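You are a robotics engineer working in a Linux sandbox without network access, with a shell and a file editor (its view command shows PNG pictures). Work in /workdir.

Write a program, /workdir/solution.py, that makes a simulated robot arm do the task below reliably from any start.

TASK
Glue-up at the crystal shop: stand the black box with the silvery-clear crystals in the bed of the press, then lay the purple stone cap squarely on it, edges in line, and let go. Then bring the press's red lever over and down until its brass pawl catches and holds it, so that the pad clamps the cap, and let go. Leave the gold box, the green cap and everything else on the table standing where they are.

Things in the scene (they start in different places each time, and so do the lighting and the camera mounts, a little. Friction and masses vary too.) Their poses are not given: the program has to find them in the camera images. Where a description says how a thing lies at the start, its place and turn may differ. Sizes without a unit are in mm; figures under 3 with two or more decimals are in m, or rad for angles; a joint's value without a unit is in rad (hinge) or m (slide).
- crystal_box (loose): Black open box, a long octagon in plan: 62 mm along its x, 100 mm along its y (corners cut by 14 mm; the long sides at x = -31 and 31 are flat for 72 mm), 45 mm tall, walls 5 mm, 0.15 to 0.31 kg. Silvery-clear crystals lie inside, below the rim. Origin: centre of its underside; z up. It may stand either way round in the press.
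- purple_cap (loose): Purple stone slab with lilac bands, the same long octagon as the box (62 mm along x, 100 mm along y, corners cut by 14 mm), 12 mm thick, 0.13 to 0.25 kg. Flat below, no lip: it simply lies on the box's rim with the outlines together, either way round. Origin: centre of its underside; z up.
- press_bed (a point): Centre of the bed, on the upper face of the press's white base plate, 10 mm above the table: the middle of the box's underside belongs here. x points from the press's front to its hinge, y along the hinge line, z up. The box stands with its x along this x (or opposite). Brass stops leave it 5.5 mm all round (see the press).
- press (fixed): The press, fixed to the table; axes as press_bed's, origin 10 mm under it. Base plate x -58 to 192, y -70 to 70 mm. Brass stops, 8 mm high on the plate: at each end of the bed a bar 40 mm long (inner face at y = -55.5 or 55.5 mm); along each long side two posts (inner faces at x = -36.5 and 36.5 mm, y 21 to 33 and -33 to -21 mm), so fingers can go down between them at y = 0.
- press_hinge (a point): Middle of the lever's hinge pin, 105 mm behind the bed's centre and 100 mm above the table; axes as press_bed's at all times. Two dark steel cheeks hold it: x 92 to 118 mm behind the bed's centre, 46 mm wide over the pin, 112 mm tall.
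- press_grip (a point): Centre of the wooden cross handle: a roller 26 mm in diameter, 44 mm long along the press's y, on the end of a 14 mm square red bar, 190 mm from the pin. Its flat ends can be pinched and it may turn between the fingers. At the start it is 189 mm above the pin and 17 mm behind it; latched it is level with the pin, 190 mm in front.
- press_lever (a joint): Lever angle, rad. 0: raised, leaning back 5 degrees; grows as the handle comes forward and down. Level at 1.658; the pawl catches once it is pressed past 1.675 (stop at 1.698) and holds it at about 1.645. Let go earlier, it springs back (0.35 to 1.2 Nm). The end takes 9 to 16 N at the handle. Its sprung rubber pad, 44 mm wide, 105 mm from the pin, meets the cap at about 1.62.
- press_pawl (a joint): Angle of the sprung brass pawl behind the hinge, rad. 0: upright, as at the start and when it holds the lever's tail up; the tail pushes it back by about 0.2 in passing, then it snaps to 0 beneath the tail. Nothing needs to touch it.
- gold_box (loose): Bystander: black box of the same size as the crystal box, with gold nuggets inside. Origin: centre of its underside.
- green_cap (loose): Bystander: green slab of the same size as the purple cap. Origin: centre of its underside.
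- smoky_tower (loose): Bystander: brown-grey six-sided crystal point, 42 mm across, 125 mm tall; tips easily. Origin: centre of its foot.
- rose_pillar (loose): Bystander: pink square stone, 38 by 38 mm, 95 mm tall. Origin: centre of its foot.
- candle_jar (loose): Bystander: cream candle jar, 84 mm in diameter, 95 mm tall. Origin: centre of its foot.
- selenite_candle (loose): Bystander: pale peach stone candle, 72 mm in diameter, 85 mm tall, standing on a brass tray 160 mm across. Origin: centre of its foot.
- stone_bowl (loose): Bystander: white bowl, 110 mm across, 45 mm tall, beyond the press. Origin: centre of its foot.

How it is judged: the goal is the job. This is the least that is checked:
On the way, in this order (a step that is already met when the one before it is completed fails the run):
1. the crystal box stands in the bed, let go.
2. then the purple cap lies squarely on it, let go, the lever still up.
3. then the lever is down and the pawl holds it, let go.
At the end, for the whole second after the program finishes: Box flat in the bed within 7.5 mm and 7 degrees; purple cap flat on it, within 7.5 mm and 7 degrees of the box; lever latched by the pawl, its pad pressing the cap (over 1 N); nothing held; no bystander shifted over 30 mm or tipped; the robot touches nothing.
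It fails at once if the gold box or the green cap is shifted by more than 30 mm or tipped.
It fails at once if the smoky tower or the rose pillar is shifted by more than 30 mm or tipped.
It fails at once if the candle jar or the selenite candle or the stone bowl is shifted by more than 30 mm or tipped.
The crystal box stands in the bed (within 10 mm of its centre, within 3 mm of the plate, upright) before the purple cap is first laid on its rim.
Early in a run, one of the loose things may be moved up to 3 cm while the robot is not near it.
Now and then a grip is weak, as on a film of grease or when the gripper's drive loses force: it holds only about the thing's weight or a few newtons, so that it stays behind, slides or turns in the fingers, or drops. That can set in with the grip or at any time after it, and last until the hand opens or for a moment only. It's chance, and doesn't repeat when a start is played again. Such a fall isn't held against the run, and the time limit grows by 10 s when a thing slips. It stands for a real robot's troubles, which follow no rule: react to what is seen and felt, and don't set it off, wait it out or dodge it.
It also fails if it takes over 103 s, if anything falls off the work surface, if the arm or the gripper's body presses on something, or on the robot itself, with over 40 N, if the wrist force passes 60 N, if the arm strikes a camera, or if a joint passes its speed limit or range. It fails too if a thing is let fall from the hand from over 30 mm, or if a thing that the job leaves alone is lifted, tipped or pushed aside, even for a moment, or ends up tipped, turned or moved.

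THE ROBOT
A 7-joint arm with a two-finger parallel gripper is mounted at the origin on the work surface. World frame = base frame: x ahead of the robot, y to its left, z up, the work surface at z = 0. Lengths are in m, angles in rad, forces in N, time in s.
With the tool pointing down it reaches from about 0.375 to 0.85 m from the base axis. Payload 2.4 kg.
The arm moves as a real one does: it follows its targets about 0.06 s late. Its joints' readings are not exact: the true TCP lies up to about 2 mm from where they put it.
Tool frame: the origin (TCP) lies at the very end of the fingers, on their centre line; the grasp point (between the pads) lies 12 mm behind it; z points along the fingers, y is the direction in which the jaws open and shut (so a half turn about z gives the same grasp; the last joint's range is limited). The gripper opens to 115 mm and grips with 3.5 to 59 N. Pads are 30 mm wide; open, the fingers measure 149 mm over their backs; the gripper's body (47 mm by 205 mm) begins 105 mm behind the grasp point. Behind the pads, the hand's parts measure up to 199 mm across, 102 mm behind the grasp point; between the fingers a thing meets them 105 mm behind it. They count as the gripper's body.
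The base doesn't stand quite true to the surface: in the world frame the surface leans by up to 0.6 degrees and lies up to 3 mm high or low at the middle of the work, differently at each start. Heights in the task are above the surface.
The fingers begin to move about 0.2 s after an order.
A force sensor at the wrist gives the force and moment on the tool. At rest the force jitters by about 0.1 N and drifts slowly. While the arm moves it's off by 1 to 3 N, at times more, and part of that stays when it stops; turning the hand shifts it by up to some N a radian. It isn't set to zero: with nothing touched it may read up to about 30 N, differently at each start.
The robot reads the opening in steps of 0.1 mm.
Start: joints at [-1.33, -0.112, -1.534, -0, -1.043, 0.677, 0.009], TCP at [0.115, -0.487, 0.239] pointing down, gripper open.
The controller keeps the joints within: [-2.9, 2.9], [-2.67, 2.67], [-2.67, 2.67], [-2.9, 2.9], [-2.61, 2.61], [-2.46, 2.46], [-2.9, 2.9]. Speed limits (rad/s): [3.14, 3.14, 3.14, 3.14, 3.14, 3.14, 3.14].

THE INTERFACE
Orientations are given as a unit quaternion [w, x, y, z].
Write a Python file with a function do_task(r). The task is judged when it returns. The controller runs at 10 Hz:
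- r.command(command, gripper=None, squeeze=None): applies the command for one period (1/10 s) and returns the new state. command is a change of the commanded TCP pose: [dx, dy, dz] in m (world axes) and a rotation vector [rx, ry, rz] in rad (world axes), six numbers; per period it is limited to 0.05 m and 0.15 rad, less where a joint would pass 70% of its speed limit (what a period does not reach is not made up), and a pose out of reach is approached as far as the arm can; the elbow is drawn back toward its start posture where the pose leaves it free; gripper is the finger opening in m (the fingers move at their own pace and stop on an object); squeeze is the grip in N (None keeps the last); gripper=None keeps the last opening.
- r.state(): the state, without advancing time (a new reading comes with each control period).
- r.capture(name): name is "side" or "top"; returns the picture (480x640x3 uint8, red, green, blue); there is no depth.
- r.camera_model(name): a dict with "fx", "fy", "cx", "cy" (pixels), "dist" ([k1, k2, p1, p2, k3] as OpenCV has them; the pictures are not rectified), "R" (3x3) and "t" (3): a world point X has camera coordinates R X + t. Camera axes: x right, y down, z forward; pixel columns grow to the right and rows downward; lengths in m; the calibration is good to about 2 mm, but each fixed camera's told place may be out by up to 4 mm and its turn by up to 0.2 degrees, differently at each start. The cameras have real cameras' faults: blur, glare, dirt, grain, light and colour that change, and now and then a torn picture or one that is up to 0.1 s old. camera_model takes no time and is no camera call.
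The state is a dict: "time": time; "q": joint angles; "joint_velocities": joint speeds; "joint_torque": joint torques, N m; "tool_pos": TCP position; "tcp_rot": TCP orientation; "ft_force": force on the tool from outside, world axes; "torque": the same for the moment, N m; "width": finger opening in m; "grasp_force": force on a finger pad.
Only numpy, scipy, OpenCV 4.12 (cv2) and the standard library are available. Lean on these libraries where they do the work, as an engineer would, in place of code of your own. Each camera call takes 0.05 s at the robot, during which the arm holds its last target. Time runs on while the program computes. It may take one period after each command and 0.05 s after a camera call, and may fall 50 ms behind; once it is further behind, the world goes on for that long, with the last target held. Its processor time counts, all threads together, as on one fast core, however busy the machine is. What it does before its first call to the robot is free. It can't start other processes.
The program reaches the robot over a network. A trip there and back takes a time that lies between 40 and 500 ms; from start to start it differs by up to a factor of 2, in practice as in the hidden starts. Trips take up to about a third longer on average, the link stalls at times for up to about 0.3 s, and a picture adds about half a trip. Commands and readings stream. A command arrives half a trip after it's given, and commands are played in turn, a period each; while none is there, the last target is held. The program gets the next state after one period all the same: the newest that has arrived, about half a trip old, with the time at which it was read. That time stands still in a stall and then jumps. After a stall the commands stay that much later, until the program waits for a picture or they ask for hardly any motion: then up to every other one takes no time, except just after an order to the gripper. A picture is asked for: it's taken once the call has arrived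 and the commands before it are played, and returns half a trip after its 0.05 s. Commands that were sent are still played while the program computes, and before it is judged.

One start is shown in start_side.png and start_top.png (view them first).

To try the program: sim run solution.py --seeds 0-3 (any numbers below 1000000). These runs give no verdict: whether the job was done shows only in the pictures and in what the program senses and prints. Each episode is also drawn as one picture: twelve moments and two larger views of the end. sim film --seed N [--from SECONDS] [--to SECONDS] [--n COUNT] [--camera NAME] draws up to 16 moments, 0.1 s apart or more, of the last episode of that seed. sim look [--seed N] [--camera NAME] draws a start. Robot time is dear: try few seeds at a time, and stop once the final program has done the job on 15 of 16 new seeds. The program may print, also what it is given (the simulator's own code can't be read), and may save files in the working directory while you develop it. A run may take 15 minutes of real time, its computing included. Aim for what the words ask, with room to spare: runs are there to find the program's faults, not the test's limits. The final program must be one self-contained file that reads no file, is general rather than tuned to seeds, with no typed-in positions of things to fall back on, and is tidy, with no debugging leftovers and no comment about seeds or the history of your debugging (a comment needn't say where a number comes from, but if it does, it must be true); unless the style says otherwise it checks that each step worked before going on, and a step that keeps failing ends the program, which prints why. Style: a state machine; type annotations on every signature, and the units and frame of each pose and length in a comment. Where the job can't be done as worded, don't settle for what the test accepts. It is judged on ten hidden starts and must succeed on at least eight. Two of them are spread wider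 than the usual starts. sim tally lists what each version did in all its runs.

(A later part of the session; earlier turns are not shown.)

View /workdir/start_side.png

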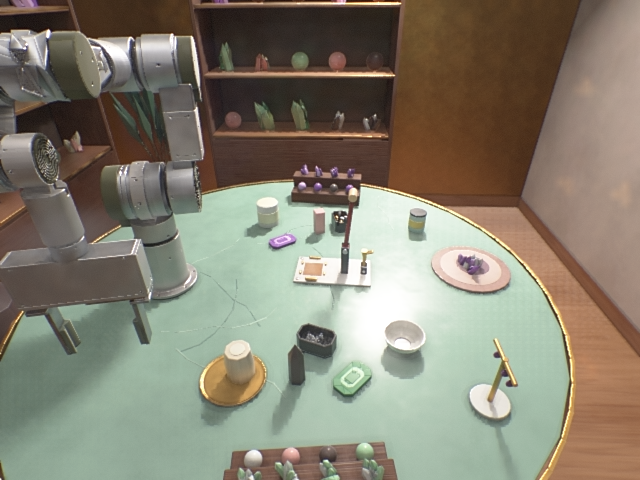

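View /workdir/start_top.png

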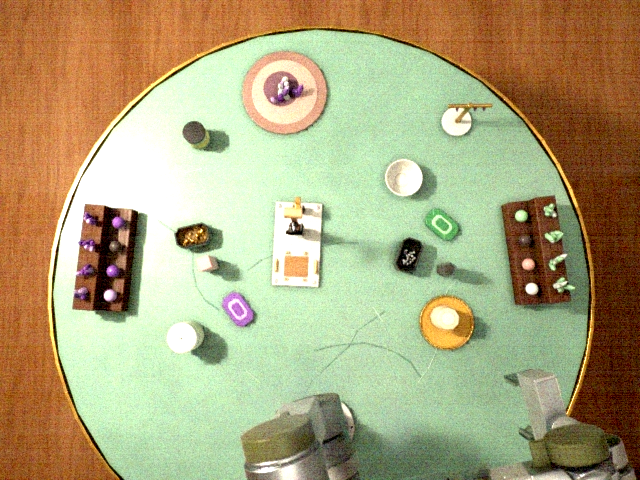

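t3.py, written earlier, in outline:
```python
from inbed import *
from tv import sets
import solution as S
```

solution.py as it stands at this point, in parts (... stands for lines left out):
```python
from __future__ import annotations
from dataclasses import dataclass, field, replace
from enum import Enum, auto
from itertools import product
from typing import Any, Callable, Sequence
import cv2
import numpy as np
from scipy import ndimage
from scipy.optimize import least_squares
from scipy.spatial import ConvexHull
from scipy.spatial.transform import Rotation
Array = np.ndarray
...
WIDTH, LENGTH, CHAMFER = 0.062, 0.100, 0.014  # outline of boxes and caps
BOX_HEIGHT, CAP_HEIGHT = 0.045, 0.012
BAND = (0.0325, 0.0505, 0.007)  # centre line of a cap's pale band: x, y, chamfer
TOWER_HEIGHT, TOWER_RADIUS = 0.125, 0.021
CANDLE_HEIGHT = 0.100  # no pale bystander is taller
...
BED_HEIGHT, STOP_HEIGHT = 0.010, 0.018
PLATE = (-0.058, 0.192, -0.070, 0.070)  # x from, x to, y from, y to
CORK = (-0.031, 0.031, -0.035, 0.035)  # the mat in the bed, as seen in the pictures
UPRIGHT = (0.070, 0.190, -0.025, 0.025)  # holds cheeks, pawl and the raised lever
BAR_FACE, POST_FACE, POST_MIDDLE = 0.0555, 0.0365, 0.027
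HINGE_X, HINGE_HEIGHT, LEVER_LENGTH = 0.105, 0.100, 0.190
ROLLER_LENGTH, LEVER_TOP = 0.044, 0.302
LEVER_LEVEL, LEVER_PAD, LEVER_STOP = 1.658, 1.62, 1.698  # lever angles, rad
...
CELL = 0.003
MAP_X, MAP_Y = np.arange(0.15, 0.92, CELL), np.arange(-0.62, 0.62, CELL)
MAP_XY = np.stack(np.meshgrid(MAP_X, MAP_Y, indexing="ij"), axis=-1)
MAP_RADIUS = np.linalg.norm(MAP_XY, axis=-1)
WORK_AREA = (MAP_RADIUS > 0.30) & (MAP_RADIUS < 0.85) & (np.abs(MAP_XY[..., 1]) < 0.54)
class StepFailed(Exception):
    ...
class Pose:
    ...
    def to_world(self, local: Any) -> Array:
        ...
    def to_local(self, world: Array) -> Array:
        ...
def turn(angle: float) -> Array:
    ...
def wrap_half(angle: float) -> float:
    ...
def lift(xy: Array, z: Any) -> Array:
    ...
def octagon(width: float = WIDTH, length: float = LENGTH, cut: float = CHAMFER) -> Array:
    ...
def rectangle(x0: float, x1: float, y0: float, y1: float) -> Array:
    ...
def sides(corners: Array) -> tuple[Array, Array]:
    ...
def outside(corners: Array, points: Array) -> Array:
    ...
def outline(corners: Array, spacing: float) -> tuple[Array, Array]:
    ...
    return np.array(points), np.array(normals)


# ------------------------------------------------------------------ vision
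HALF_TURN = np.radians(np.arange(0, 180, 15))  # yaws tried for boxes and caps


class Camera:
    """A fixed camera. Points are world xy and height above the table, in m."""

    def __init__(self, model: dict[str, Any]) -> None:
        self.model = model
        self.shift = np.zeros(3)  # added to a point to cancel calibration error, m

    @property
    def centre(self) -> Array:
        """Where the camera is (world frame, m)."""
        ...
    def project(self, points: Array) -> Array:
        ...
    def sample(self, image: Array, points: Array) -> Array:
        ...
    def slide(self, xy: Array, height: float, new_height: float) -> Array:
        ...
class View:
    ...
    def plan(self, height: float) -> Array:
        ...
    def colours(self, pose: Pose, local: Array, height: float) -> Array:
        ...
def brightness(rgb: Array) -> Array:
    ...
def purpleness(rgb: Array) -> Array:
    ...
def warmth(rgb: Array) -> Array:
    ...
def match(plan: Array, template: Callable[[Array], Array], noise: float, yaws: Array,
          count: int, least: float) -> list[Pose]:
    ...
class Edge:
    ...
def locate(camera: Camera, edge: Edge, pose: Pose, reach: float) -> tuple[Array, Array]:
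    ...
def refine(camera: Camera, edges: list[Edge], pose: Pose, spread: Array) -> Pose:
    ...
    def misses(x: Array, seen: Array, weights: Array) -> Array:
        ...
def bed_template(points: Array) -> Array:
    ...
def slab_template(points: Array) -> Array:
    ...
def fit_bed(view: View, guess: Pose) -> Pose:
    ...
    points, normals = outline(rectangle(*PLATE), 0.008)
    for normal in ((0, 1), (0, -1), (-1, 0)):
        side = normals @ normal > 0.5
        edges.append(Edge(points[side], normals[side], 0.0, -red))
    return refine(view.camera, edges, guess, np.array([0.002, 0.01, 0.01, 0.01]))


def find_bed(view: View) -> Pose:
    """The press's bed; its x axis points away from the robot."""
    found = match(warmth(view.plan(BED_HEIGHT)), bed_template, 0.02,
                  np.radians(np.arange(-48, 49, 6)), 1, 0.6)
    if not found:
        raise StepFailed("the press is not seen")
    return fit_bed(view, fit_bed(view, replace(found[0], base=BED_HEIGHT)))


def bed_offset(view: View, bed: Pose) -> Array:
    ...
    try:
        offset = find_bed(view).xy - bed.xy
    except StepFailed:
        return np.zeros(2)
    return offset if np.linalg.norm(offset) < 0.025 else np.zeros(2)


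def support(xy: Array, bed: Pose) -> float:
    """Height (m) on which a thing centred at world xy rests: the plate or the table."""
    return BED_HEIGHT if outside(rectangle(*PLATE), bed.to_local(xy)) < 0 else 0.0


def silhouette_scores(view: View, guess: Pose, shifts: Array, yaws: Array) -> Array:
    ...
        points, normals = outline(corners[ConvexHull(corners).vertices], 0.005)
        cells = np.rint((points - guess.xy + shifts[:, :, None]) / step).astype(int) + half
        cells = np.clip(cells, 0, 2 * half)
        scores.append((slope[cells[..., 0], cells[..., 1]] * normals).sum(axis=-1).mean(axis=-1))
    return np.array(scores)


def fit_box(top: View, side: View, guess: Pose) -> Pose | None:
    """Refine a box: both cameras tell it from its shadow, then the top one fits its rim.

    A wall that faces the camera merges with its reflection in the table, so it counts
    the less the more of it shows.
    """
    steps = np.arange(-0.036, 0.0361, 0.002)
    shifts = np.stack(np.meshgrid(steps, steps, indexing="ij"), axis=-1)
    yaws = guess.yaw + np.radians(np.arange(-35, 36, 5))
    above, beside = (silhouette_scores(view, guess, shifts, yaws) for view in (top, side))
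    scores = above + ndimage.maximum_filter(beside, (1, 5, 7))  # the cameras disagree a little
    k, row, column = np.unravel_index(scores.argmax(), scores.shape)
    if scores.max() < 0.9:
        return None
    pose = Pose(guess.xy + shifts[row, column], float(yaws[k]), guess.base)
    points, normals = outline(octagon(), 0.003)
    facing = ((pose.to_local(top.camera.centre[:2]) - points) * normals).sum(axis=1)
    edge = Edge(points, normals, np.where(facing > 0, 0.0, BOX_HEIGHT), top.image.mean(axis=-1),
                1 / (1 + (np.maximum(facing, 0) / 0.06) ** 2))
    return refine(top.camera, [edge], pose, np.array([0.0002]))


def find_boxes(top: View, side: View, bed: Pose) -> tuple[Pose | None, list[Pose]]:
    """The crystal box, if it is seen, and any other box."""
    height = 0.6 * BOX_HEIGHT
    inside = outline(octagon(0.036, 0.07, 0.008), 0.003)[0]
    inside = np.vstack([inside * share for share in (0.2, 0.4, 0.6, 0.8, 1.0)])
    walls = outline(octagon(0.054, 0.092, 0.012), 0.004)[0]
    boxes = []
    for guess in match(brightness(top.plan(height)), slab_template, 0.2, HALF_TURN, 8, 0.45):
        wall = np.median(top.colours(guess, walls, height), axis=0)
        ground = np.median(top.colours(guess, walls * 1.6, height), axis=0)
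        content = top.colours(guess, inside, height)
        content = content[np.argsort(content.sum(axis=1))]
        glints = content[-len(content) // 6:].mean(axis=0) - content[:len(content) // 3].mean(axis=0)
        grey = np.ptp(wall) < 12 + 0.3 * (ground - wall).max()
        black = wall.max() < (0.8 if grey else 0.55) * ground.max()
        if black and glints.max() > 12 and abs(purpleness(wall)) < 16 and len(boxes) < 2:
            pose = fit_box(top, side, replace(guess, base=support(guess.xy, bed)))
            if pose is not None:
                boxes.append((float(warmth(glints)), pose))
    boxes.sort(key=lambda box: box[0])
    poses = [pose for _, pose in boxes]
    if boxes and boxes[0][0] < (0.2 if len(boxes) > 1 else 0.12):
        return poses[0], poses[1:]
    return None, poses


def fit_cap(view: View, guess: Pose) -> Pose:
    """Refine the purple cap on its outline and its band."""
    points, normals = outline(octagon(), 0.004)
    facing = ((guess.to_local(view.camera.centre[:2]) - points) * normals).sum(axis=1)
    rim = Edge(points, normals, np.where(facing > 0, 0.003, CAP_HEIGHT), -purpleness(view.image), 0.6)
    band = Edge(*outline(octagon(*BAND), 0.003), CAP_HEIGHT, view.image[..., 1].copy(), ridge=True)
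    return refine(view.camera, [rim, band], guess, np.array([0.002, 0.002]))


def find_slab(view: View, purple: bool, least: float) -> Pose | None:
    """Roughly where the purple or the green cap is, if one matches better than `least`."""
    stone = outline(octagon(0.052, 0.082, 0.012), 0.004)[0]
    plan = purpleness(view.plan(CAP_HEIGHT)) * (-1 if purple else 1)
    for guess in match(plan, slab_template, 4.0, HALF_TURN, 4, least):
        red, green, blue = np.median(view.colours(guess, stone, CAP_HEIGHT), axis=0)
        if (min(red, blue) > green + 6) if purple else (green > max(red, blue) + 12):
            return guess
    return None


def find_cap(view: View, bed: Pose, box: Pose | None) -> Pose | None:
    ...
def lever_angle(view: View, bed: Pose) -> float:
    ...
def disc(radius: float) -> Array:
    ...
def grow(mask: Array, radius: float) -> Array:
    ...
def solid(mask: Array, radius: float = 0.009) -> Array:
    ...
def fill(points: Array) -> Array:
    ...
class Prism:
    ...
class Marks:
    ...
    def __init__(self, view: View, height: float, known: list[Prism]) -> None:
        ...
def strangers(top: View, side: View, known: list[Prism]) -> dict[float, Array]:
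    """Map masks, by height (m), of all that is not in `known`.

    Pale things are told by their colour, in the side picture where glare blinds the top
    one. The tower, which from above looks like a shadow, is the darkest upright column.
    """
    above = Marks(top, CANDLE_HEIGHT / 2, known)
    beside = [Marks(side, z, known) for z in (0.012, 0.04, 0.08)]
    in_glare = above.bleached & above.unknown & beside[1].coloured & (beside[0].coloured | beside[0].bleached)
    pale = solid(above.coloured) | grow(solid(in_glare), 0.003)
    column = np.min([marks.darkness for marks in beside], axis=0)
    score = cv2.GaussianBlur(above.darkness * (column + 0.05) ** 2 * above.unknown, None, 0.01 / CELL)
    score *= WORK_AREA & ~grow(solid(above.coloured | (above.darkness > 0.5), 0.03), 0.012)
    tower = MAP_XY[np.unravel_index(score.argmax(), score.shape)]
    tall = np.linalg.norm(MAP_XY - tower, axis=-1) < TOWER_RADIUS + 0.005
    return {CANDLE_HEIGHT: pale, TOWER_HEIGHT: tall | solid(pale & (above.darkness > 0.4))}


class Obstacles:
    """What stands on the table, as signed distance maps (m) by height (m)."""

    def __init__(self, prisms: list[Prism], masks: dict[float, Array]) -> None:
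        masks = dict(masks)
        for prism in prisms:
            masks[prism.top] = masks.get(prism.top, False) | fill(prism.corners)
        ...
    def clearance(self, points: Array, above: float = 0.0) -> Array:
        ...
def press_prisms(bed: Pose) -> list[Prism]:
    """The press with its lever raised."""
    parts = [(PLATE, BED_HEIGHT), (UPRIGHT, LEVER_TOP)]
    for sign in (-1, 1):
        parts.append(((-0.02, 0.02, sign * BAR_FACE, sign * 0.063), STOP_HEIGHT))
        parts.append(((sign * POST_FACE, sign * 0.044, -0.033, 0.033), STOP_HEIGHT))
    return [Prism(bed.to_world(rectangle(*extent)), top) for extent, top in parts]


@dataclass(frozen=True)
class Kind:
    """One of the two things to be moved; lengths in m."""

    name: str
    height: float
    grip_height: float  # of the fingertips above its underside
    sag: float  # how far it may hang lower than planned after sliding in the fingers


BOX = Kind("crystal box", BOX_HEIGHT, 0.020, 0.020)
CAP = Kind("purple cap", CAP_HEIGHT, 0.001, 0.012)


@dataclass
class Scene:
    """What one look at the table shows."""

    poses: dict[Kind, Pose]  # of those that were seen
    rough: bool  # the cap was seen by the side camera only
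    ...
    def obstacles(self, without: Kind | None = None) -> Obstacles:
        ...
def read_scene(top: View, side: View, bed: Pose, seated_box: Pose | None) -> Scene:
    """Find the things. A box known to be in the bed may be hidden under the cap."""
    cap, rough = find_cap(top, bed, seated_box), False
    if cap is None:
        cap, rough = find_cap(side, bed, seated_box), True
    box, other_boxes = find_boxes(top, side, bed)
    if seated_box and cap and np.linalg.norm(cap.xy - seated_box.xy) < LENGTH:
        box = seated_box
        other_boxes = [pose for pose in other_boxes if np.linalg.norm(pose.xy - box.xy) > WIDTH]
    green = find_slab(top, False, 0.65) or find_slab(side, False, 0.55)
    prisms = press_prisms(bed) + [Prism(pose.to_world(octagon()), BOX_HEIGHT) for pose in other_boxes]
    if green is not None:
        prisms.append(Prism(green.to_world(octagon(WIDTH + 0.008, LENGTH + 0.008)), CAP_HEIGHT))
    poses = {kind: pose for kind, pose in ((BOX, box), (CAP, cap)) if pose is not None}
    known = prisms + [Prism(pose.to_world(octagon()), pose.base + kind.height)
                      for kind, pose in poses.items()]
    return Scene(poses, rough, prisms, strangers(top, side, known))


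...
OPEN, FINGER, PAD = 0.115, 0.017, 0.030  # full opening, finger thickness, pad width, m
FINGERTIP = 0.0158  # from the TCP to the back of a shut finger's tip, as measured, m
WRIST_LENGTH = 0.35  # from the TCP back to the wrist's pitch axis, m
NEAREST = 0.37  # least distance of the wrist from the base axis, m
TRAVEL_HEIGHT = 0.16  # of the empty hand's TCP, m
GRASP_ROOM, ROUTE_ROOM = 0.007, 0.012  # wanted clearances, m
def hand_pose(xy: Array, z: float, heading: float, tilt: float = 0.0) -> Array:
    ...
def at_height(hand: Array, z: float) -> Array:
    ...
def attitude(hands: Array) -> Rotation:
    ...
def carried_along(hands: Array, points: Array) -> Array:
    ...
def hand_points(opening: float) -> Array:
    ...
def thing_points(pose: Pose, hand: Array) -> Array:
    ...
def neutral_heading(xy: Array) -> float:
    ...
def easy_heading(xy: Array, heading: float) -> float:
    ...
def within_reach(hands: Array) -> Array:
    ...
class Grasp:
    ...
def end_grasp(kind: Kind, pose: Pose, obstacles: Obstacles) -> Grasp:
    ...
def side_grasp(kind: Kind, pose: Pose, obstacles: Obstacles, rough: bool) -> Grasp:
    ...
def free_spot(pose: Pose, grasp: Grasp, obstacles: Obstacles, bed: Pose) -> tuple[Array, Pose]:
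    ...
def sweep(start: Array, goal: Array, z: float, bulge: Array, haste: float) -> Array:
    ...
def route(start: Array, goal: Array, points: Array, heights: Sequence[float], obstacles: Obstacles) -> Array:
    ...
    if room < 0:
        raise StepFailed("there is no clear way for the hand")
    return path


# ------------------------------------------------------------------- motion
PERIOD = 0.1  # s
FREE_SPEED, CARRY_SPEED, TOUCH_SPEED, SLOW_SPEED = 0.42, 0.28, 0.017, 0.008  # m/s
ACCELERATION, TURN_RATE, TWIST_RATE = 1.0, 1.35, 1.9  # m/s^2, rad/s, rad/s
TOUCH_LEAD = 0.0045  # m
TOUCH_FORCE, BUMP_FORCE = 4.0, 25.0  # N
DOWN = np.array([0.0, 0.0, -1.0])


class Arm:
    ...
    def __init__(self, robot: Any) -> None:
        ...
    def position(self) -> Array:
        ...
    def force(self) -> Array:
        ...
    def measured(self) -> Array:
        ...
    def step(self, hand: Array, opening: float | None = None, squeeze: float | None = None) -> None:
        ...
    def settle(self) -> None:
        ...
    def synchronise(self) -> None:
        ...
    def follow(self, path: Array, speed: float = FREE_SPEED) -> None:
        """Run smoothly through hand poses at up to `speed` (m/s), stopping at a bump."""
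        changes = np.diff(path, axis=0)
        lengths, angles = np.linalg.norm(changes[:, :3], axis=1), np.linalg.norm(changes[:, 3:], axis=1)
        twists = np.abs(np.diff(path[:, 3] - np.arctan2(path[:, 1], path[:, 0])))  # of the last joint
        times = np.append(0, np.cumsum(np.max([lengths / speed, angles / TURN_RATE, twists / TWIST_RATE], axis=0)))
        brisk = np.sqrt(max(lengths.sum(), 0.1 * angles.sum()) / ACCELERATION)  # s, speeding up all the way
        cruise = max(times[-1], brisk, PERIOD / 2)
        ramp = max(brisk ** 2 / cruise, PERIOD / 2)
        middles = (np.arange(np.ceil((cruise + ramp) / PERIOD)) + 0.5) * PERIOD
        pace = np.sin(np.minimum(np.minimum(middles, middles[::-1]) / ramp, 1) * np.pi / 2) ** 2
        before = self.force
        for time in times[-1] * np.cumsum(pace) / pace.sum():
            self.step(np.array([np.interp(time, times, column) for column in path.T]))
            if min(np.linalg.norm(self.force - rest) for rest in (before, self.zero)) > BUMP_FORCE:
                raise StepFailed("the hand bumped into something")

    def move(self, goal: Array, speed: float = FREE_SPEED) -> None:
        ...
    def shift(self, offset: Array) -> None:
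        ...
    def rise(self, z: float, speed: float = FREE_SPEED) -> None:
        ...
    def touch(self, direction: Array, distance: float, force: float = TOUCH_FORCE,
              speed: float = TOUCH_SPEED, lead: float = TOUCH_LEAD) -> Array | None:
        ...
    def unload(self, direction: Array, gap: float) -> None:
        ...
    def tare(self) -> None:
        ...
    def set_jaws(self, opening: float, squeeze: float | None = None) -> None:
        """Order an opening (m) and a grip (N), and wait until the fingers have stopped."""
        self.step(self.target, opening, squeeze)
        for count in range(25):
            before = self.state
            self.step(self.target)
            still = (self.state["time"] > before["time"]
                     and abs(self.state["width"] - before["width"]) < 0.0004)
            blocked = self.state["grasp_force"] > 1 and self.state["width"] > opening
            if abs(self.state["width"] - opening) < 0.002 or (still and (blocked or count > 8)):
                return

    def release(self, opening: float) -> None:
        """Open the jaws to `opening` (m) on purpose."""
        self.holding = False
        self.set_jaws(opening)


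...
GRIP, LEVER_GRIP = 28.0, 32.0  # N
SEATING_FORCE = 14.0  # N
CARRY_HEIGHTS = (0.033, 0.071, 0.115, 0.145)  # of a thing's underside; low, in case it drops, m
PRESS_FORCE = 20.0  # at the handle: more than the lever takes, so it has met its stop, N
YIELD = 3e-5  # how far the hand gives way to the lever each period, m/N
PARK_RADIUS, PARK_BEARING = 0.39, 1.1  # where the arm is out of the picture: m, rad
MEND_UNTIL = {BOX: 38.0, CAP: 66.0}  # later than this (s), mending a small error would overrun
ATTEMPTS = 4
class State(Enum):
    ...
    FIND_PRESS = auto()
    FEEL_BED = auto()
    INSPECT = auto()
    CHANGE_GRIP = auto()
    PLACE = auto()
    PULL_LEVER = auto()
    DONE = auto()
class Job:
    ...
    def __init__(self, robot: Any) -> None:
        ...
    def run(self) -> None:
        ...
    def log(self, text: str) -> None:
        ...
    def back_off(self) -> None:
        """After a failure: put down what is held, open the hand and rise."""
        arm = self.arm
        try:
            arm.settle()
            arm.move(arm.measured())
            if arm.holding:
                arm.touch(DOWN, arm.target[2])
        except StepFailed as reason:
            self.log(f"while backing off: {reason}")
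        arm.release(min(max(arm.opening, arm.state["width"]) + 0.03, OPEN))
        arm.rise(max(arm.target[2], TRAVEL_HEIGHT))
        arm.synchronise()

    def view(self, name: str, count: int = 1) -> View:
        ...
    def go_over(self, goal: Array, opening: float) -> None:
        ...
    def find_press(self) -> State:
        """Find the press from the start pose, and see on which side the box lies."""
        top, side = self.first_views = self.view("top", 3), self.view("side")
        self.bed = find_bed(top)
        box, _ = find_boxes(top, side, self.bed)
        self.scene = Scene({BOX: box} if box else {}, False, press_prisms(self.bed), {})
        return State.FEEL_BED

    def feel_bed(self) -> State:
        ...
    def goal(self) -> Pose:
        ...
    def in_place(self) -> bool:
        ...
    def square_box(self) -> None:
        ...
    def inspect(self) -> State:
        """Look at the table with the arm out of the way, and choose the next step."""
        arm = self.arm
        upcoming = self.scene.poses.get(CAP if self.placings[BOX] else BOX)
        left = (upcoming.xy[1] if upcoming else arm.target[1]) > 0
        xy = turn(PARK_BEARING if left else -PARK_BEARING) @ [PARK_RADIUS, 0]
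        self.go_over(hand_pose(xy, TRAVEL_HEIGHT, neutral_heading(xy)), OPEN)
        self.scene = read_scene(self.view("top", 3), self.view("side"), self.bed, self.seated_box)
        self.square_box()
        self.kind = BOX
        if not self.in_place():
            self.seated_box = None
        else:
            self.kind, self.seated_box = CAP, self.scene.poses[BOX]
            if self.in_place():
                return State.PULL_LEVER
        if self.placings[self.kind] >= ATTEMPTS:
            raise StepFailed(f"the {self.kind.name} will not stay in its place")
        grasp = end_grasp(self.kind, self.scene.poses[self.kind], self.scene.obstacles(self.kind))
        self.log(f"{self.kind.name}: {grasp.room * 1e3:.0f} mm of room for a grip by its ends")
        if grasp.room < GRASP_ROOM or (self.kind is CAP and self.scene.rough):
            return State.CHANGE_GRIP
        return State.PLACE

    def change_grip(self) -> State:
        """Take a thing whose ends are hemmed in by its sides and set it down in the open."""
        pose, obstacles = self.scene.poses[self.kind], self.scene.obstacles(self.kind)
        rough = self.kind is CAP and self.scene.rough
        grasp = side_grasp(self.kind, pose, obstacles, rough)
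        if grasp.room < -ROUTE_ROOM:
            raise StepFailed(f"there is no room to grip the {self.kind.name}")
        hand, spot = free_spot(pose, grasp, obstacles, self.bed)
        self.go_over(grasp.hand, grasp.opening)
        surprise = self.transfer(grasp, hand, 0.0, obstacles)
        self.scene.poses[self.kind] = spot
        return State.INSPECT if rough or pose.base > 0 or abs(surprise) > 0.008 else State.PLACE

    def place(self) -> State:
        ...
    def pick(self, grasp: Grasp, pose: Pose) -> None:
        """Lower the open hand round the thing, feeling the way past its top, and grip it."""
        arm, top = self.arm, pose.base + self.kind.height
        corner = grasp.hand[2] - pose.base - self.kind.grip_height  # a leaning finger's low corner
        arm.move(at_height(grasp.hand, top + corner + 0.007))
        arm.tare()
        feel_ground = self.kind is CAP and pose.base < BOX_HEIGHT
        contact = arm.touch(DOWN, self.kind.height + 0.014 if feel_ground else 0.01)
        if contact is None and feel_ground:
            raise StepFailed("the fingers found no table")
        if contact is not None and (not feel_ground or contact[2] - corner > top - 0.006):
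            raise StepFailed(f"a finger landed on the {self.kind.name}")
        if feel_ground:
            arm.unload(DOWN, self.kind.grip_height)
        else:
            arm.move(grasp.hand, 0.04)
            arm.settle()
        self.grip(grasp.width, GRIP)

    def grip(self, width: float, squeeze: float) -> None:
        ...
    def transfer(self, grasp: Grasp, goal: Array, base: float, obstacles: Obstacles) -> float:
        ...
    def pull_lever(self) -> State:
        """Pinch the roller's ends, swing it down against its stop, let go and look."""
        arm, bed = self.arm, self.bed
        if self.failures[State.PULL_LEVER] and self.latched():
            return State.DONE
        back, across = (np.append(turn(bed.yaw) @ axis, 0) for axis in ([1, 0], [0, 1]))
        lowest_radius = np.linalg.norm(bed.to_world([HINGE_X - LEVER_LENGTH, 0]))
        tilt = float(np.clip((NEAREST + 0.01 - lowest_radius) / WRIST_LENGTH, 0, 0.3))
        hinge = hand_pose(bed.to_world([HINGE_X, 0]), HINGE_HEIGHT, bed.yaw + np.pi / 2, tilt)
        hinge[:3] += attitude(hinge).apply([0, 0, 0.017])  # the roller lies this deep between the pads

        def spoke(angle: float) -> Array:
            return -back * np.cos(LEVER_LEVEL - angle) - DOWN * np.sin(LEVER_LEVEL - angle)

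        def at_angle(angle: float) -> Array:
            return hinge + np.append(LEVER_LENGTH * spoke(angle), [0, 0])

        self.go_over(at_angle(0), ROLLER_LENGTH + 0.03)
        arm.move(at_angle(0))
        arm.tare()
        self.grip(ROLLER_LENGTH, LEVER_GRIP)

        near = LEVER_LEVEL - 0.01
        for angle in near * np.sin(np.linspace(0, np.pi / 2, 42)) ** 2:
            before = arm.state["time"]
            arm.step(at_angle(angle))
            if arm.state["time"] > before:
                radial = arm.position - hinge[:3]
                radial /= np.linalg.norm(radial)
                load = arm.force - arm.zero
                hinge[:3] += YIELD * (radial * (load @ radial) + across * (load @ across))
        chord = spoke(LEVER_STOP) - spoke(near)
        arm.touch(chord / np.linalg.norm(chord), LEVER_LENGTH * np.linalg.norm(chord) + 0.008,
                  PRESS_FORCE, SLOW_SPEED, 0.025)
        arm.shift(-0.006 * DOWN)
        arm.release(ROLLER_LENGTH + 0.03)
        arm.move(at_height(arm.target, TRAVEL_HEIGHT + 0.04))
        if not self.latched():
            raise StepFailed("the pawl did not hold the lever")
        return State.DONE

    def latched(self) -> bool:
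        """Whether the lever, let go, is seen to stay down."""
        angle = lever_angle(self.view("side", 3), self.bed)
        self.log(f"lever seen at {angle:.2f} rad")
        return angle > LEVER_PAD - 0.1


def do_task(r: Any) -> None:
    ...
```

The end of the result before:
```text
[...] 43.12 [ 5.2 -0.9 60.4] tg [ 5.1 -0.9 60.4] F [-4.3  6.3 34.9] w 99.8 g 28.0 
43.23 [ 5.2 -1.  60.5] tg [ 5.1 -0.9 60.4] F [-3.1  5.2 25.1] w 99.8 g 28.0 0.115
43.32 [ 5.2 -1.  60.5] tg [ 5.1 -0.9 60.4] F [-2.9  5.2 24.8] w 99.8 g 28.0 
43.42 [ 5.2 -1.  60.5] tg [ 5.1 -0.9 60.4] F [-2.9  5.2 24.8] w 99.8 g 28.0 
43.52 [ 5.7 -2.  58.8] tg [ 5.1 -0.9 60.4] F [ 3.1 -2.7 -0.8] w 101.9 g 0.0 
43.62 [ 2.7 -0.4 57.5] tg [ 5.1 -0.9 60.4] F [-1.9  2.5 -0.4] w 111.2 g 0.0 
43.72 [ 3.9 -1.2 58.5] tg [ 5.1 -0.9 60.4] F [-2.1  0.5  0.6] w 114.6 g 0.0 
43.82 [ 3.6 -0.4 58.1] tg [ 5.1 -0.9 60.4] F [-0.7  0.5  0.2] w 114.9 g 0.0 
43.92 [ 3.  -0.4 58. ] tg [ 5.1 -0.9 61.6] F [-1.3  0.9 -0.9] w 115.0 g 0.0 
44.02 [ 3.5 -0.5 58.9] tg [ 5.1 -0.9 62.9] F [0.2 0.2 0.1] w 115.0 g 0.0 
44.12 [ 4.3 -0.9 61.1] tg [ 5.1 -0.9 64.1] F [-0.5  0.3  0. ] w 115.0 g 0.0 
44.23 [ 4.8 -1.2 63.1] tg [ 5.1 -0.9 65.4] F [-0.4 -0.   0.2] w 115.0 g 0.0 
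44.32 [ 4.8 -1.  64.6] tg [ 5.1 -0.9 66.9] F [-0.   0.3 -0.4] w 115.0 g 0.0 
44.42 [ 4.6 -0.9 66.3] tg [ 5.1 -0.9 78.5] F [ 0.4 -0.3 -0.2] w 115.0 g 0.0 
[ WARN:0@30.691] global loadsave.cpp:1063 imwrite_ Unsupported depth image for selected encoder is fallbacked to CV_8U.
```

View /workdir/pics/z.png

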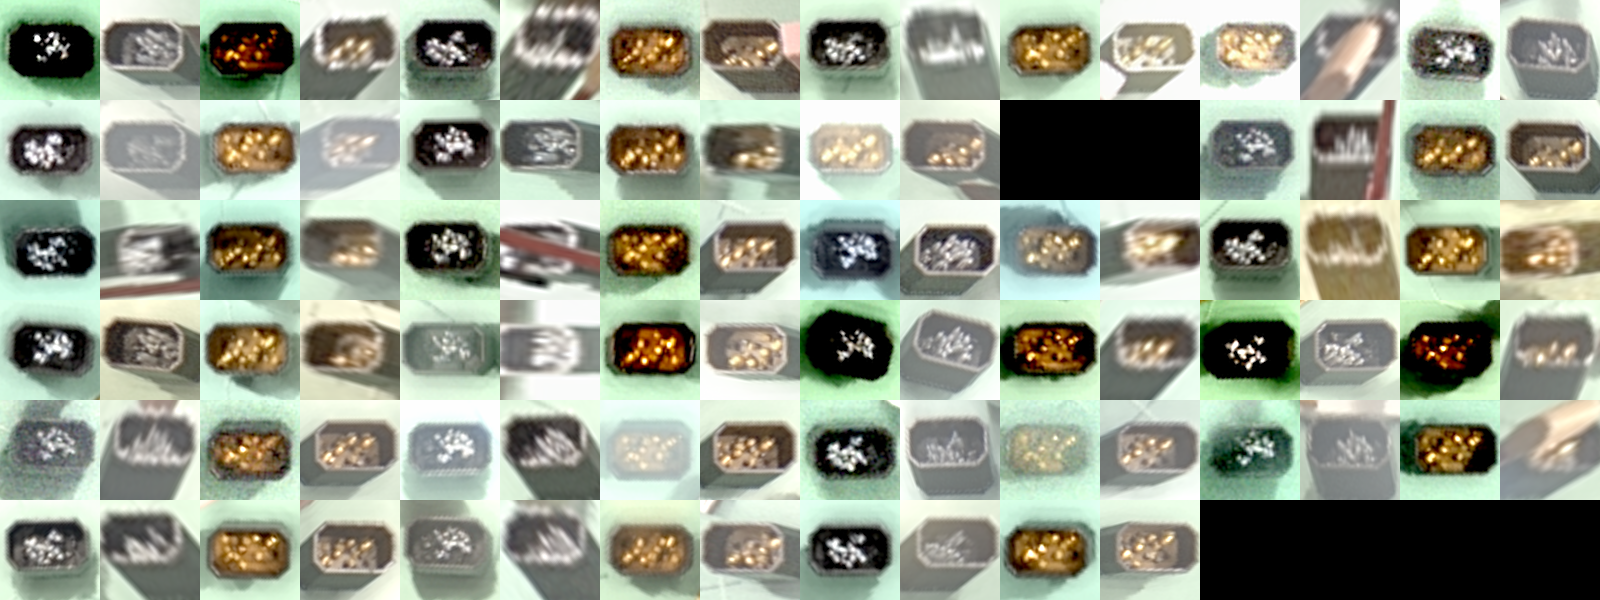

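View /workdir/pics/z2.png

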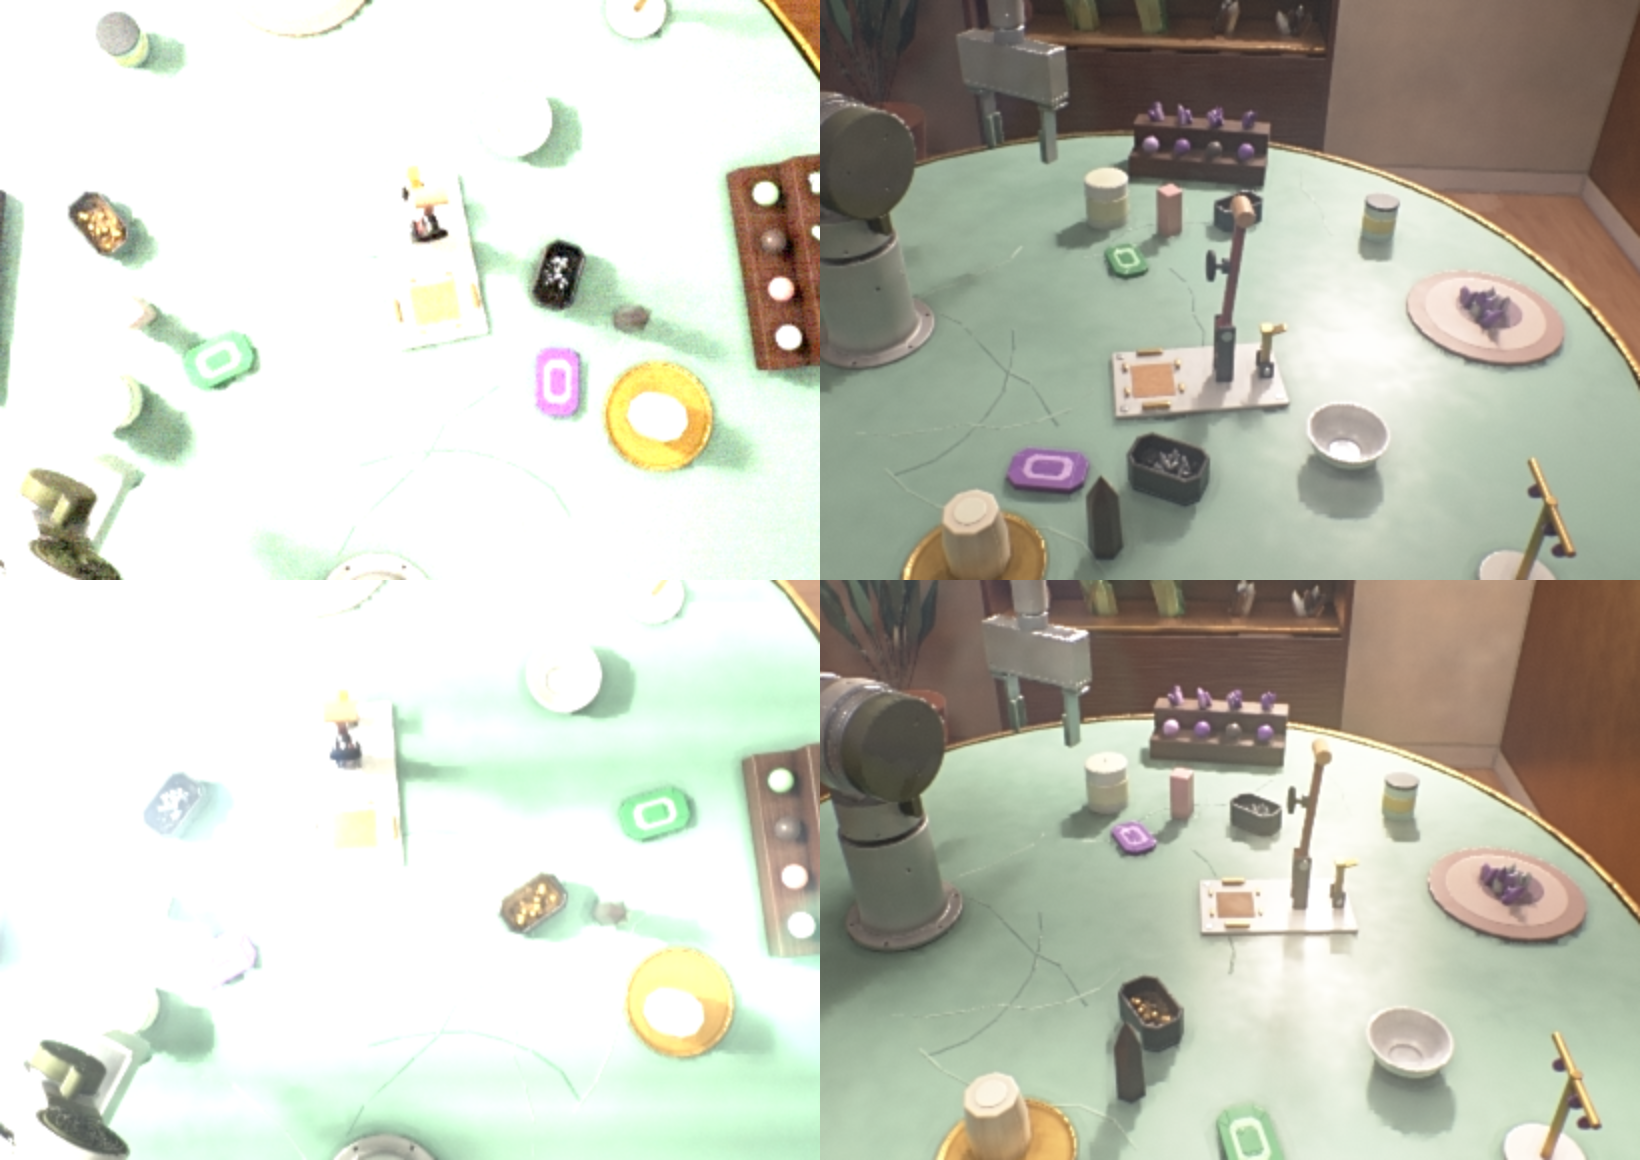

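```bash
cd /workdir; cat > ed.py <<'E'
s=open('/workdir/solution.py').read()
def rep(a,b):
    global s
    assert s.count(a)==1,(s.count(a),a)
    s=s.replace(a,b)
def between(a,b,t):
    global s
    i=s.index(a);j=s.index(b,i);s=s[:i]+t+s[j:]
def save(): open('/workdir/solution.py','w').write(s)
E
python - <<'E'
from ed import *
rep('''side: View, guess: Pose) -> Pose | None:
    """Refine a box: both cameras tell it from its shadow, then the top one fits its rim.

    A wall that faces the camera merges with its reflection in the table, so it counts
    the less the more of it shows.
    """''','''side: View, guess: Pose) -> tuple[float, Pose]:
    """The best box silhouette near a guess, and its score (up to 2).

    It takes both cameras to tell a box from its shadow.
    """''')
rep("def fit_box(top","def search_box(top")
between("    if scores.max() < 0.9:","    points, normals = outline(octagon(), 0.003)\n    facing",'''    return float(scores.max()), Pose(guess.xy + shifts[row, column], float(yaws[k]), guess.base)


def fit_box(top: View, pose: Pose) -> Pose:
    """Refine a box on its rim. A wall that faces the camera merges with its reflection
    in the table, so it counts the less the more of it shows."""
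''')
between("def find_boxes","def fit_cap",'''def goldness(top: View, side: View, box: Pose) -> float:
    """How much warmer a box's contents are than its rim, which takes the light's colour."""
    ring = outline(octagon(0.036, 0.07, 0.008), 0.003)[0]
    inside = np.vstack([ring * share for share in (0.2, 0.4, 0.6, 0.8, 1.0)])
    rim = outline(octagon(0.057, 0.095, 0.013), 0.003)[0]
    above, beside = (np.percentile(warmth(view.colours(box, inside, height)), 75)
                     - np.median(warmth(view.colours(box, rim, BOX_HEIGHT)))
                     for view, height in ((top, 0.022), (side, 0.036)))
    return float(above + 0.3 * np.clip(beside, 0, 0.2))  # the lever may cross the side view


def find_boxes(top: View, side: View, bed: Pose) -> tuple[Pose | None, list[Pose]]:
    """The crystal box, if it is seen, and any other box."""
    height = 0.6 * BOX_HEIGHT
    walls = outline(octagon(0.054, 0.092, 0.012), 0.004)[0]
    found = []
    for guess in match(brightness(top.plan(height)), slab_template, 0.2, HALF_TURN, 10, 0.4):
        wall, ground = (np.median(top.colours(guess, walls * scale, height), axis=0) for scale in (1, 1.6))
        cork = wall[0] - wall[2] > 12 + 0.3 * (ground - wall).max() and wall.max() > 0.55 * ground.max()
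        if (wall.mean() < 0.92 * ground.mean() and abs(purpleness(wall)) < 20 and not cork
                and outside(rectangle(*UPRIGHT), bed.to_local(guess.xy)) > 0):
            found.append(search_box(top, side, replace(guess, base=support(guess.xy, bed))))
        if len(found) == 5 or sum(score > 1.3 for score, _ in found) == 2:
            break
    boxes: list[Pose] = []
    for score, pose in sorted(found, key=lambda entry: -entry[0]):
        if score > 1.0 and len(boxes) < 2 and all(np.linalg.norm(pose.xy - box.xy) > WIDTH for box in boxes):
            boxes.append(fit_box(top, pose))
    boxes.sort(key=lambda box: goldness(top, side, box))
    if boxes and goldness(top, side, boxes[0]) < (0.2 if len(boxes) > 1 else 0.13):
        return boxes[0], boxes[1:]
    return None, boxes


''')
rep('''    stone = outline(octagon(0.052, 0.082, 0.012), 0.004)[0]
    plan =''','''    plan =''')
rep("view.colours(guess, stone,","view.colours(guess, STONE,")
rep("\n\n\nclass Camera:","\nSTONE = outline(octagon(0.052, 0.082, 0.012), 0.004)[0]  # points on a cap outside its band, m\n\n\nclass Camera:")
rep('''    if cap is None:
        cap, rough = find_cap(side, bed, seated_box), True
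''','''    if cap is None or np.percentile(purpleness(top.colours(cap, STONE, CAP_HEIGHT)), 15) < 10:
        cap = find_cap(side, bed, seated_box) or cap
        rough = cap is not None and cap.base < BOX_HEIGHT
''')
rep("rough: bool  # the cap was seen by the side camera only","rough: bool  # the cap lies in glare, so its pose is less exact")
between("    tall = np.linalg.norm(MAP_XY - tower","class Obstacles",'''    distance = np.linalg.norm(MAP_XY - tower, axis=-1)
    return {CANDLE_HEIGHT: pale | (distance < TOWER_RADIUS + 0.005),
            TOWER_HEIGHT: (distance < TOWER_RADIUS - 0.003) | solid(pale & (above.darkness > 0.4))}


''')
rep("the darkest upright column.","the darkest upright column;\n    only its narrower point rises above the candles.")
rep("CAP_HEIGHT, 0.001, 0.012)","CAP_HEIGHT, 0.0016, 0.010)")
between("        self.step(self.target, opening, squeeze)\n        for count in range(25)","    def release(",'''        start = self.state["width"]
        self.step(self.target, opening, squeeze)
        for count in range(25):
            before = self.state
            self.step(self.target)
            width = self.state["width"]
            still = self.state["time"] > before["time"] and abs(width - before["width"]) < 0.0004
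            if abs(width - opening) < 0.002 or (still and (abs(width - start) > 0.003 or count > 9)):
                return

''')
rep('''                raise StepFailed("the hand bumped''','''                self.step(self.measured())
                raise StepFailed("the hand bumped''')
rep("            arm.settle()\n            arm.move(arm.measured())\n","            arm.settle()\n")
rep("return State.INSPECT if rough or pose.base > 0 or","return State.INSPECT if pose.base > 0 or")
rep("        self.bed = find_bed(top)\n","""        bed = find_bed(top) or find_bed(side)
        if bed is None:
            raise StepFailed("the press is not seen")
        self.bed = bed
""")
between("def find_bed","def support",'''def find_bed(view: View) -> Pose | None:
    """The press's bed, if it is seen; its x axis points away from the robot."""
    yaws = np.radians(np.arange(-48, 49, 6))
    found = match(warmth(view.plan(BED_HEIGHT)), bed_template, 0.02, yaws, 1, 0.55)
    return fit_bed(view, replace(found[0], base=BED_HEIGHT)) if found else None


def bed_offset(view: View, bed: Pose) -> Array:
    """Where a picture shows the bed, less where it truly is (m); zero if it is not made out."""
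    seen = find_bed(view)
    if seen is None or np.linalg.norm(seen.xy - bed.xy) > 0.025:
        return np.zeros(2)
    return seen.xy - bed.xy


''')
rep("np.linspace(0, np.pi / 2, 42)","np.linspace(0, np.pi / 2, 35)")
rep('self.view("side", 3), self.bed','self.view("side"), self.bed')
rep("= 0.42, 0.28,","= 0.46, 0.28,")
save()
E
cat >> wrap.txt <<'E'
_T=[];_depth=[0]
def _trace(cls,n):
    f=getattr(cls,n)
    def g(self,*a,**k):
        arm=getattr(self,'arm',self); t=arm.state['time']; _depth[0]+=1
        try: return f(self,*a,**k)
        finally:
            _depth[0]-=1
            if _depth[0]==0: _T.append((t,n,arm.state['time']-t))
    setattr(cls,n,g)
for _n in 'settle synchronise follow move rise touch unload tare set_jaws step'.split(): _trace(Arm,_n)
E
sed -i 's/N=w.N,/N=w.N,T=_T,/' wrap.txt
export OPENBLAS_NUM_THREADS=1; cat > t4.py <<'E'
from t3 import *
import time
f0=S.search_box;sc=[]
def sb(*a):
    r=f0(*a);sc.append(round(r[0],2));return r
S.search_box=sb
def rep(n,top,side,bed):
    sc.clear();t=time.process_time();b,o=S.find_boxes(top,side,bed);t=time.process_time()-t
    c=find_cap(top,bed,None)
    print(n,sc,'%.2fs'%t,'crystal',b and (b.xy.round(2),round(goldness(top,side,b),2)),[(p.xy.round(2),round(goldness(top,side,p),2)) for p in o],'cap',c and round(float(np.percentile(purpleness(top.colours(c,STONE,CAP_HEIGHT)),15))))
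for a in allsets(): rep(*a)
print()
for f in sorted(glob.glob('old/*')+glob.glob('logs/*')):
    d=pickle.load(open(f,'rb'));L=looks(d)
    if len(L)>2: rep(f[-16:-4],L[2][1],L[2][2],Pose(*d['bed'],BED_HEIGHT))
E
python t4.py
```

```text
220234_21266 [1.53, 1.52] 0.79s crystal (array([ 0.43, -0.24]), 0.01) [(array([0.42, 0.19]), 0.58)] cap 25
220258_21263 [1.44, 1.08, 0.72, 0.57, 0.68] 1.70s crystal (array([0.51, 0.46]), 0.04) [(array([ 0.38, -0.24]), 0.55)] cap 57
220259_21264 [1.31, 1.49] 0.77s crystal (array([0.36, 0.35]), 0.07) [(array([ 0.42, -0.21]), 0.6)] cap 76
220324_21267 [1.5, 1.46] 0.71s crystal (array([ 0.49, -0.28]), 0.05) [(array([0.58, 0.39]), 0.29)] cap 71
220394_25051 [1.59, 1.56] 0.79s crystal (array([ 0.48, -0.14]), 0.03) [(array([0.43, 0.23]), 0.43)] cap 86
220418_25777 [1.6, 1.34] 0.95s crystal (array([ 0.65, -0.23]), 0.07) [(array([0.36, 0.24]), 0.67)] cap 91
220472_25774 [1.49, 0.58, 1.27] 1.52s crystal (array([0.58, 0.31]), 0.04) [(array([ 0.43, -0.22]), 0.23)] cap None
220526_27493 [1.61, 1.24, 0.76] 1.42s crystal (array([0.58, 0.26]), 0.02) [(array([ 0.57, -0.34]), 0.57)] cap 51
219645_12684 [1.48, 1.29, 0.67, 0.7, 0.38] 2.09s crystal (array([0.57, 0.28]), 0.05) [(array([0.38, 0.22]), 0.66)] cap 52
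219877_14408 [1.54, 1.27, 0.51] 1.28s crystal (array([0.55, 0.29]), 0.07) [(array([ 0.39, -0.22]), 0.54)] cap 44
219877_14410 [1.65, 1.3, 1.0, 0.67] 1.79s crystal (array([ 0.63, -0.33]), 0.05) [(array([0.55, 0.35]), 0.39)] cap 81
219889_14407 [1.52, 1.39] 1.07s crystal (array([0.56, 0.33]), 0.08) [(array([0.37, 0.23]), 0.54)] cap 56
219904_14406 [1.57, 1.38] 1.06s crystal (array([ 0.4 , -0.29]), 0.02) [(array([0.4 , 0.25]), 0.52)] cap 75
p08 [1.65, 1.29, 0.73, 0.92, 0.32] 2.12s crystal (array([0.54, 0.44]), 0.02) [(array([ 0.61, -0.33]), 0.65)] cap 47
p09 [1.65, 1.54] 0.95s crystal (array([ 0.56, -0.35]), 0.05) [(array([0.58, 0.34]), 0.54)] cap 33
p10 [1.52, 0.81, 0.65, 1.28, 1.19] 2.26s crystal (array([ 0.48, -0.39]), 0.1) [(array([0.38, 0.2 ]), 0.55)] cap 34
p11 [1.69, 1.32] 1.07s crystal (array([0.43, 0.27]), 0.02) [(array([ 0.62, -0.34]), 0.53)] cap 39
p12 [1.5, 1.62] 1.00s crystal (array([0.45, 0.1 ]), 0.03) [(array([ 0.6 , -0.33]), 0.18)] cap 60
p13 [1.65, 1.47] 1.08s crystal (array([ 0.63, -0.34]), 0.01) [(array([ 0.38, -0.22]), 0.21)] cap 66
p14 [1.3, 1.38] 1.16s crystal (array([ 0.5, -0.2]), 0.05) [(array([0.61, 0.37]), 0.57)] cap 41
p15 [1.56, 1.46] 0.86s crystal (array([0.47, 0.28]), 0.03) [(array([ 0.57, -0.33]), 0.52)] cap 25
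p16 [1.33, 1.47] 0.99s crystal (array([0.29, 0.34]), 0.02) [(array([ 0.38, -0.22]), 0.37)] cap 38
p17 [1.56, 1.67] 0.78s crystal (array([ 0.5 , -0.17]), 0.03) [(array([ 0.6 , -0.39]), 0.65)] cap 71

220234_21266 [1.34, 1.49] 0.88s crystal (array([0.53, 0.05]), 0.01) [(array([0.42, 0.19]), 0.61)] cap 27
220258_21263 [1.46, 1.29, 0.82, 0.62, 0.74] 1.65s crystal (array([0.44, 0.03]), -0.06) [(array([ 0.38, -0.24]), 0.54)] cap 63
220259_21264 [1.31, 1.39] 0.90s crystal (array([0.48, 0.03]), -0.01) [(array([ 0.42, -0.21]), 0.61)] cap 76
220324_21267 [1.42, 1.3, 1.16] 1.10s crystal (array([ 0.49, -0.27]), 0.06) [(array([ 0.45, -0.1 ]), 0.37)] cap 79
220394_25051 [1.39, 1.51] 0.96s crystal (array([0.52, 0.06]), -0.03) [(array([0.43, 0.23]), 0.44)] cap 87
220418_25777 [1.2, 1.29, 0.57, 1.08] 1.79s crystal (array([0.5 , 0.14]), -0.01) [(array([0.36, 0.24]), 0.68)] cap 91
220472_25774 [1.46, 0.58, 1.07] 1.48s crystal (array([0.34, 0.23]), 0.03) [(array([0.54, 0.04]), 0.16)] cap 13
220526_27493 [1.6, 1.35] 0.93s crystal (array([0.5 , 0.11]), -0.05) [(array([ 0.57, -0.34]), 0.54)] cap 49
219645_12684 [1.53, 1.23, 0.72, 0.67, 0.77] 2.22s crystal (array([0.49, 0.05]), -0.08) [(array([0.38, 0.22]), 0.64)] cap 51
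219877_14408 [1.44, 1.53] 0.97s crystal (array([0.44, 0.06]), -0.09) [(array([ 0.39, -0.22]), 0.57)] cap 46
219877_14410 [1.36, 1.27, 0.79] 1.47s crystal (array([0.53, 0.01]), -0.02) [(array([0.55, 0.35]), 0.39)] cap 80
219889_14407 [1.34, 1.57] 1.14s crystal (array([0.54, 0.04]), 0.12) [(array([0.37, 0.23]), 0.55)] cap 57
219904_14406 [1.33, 1.32] 1.03s crystal (array([0.46, 0.08]), 0.07) [(array([0.4 , 0.25]), 0.54)] cap 75
```

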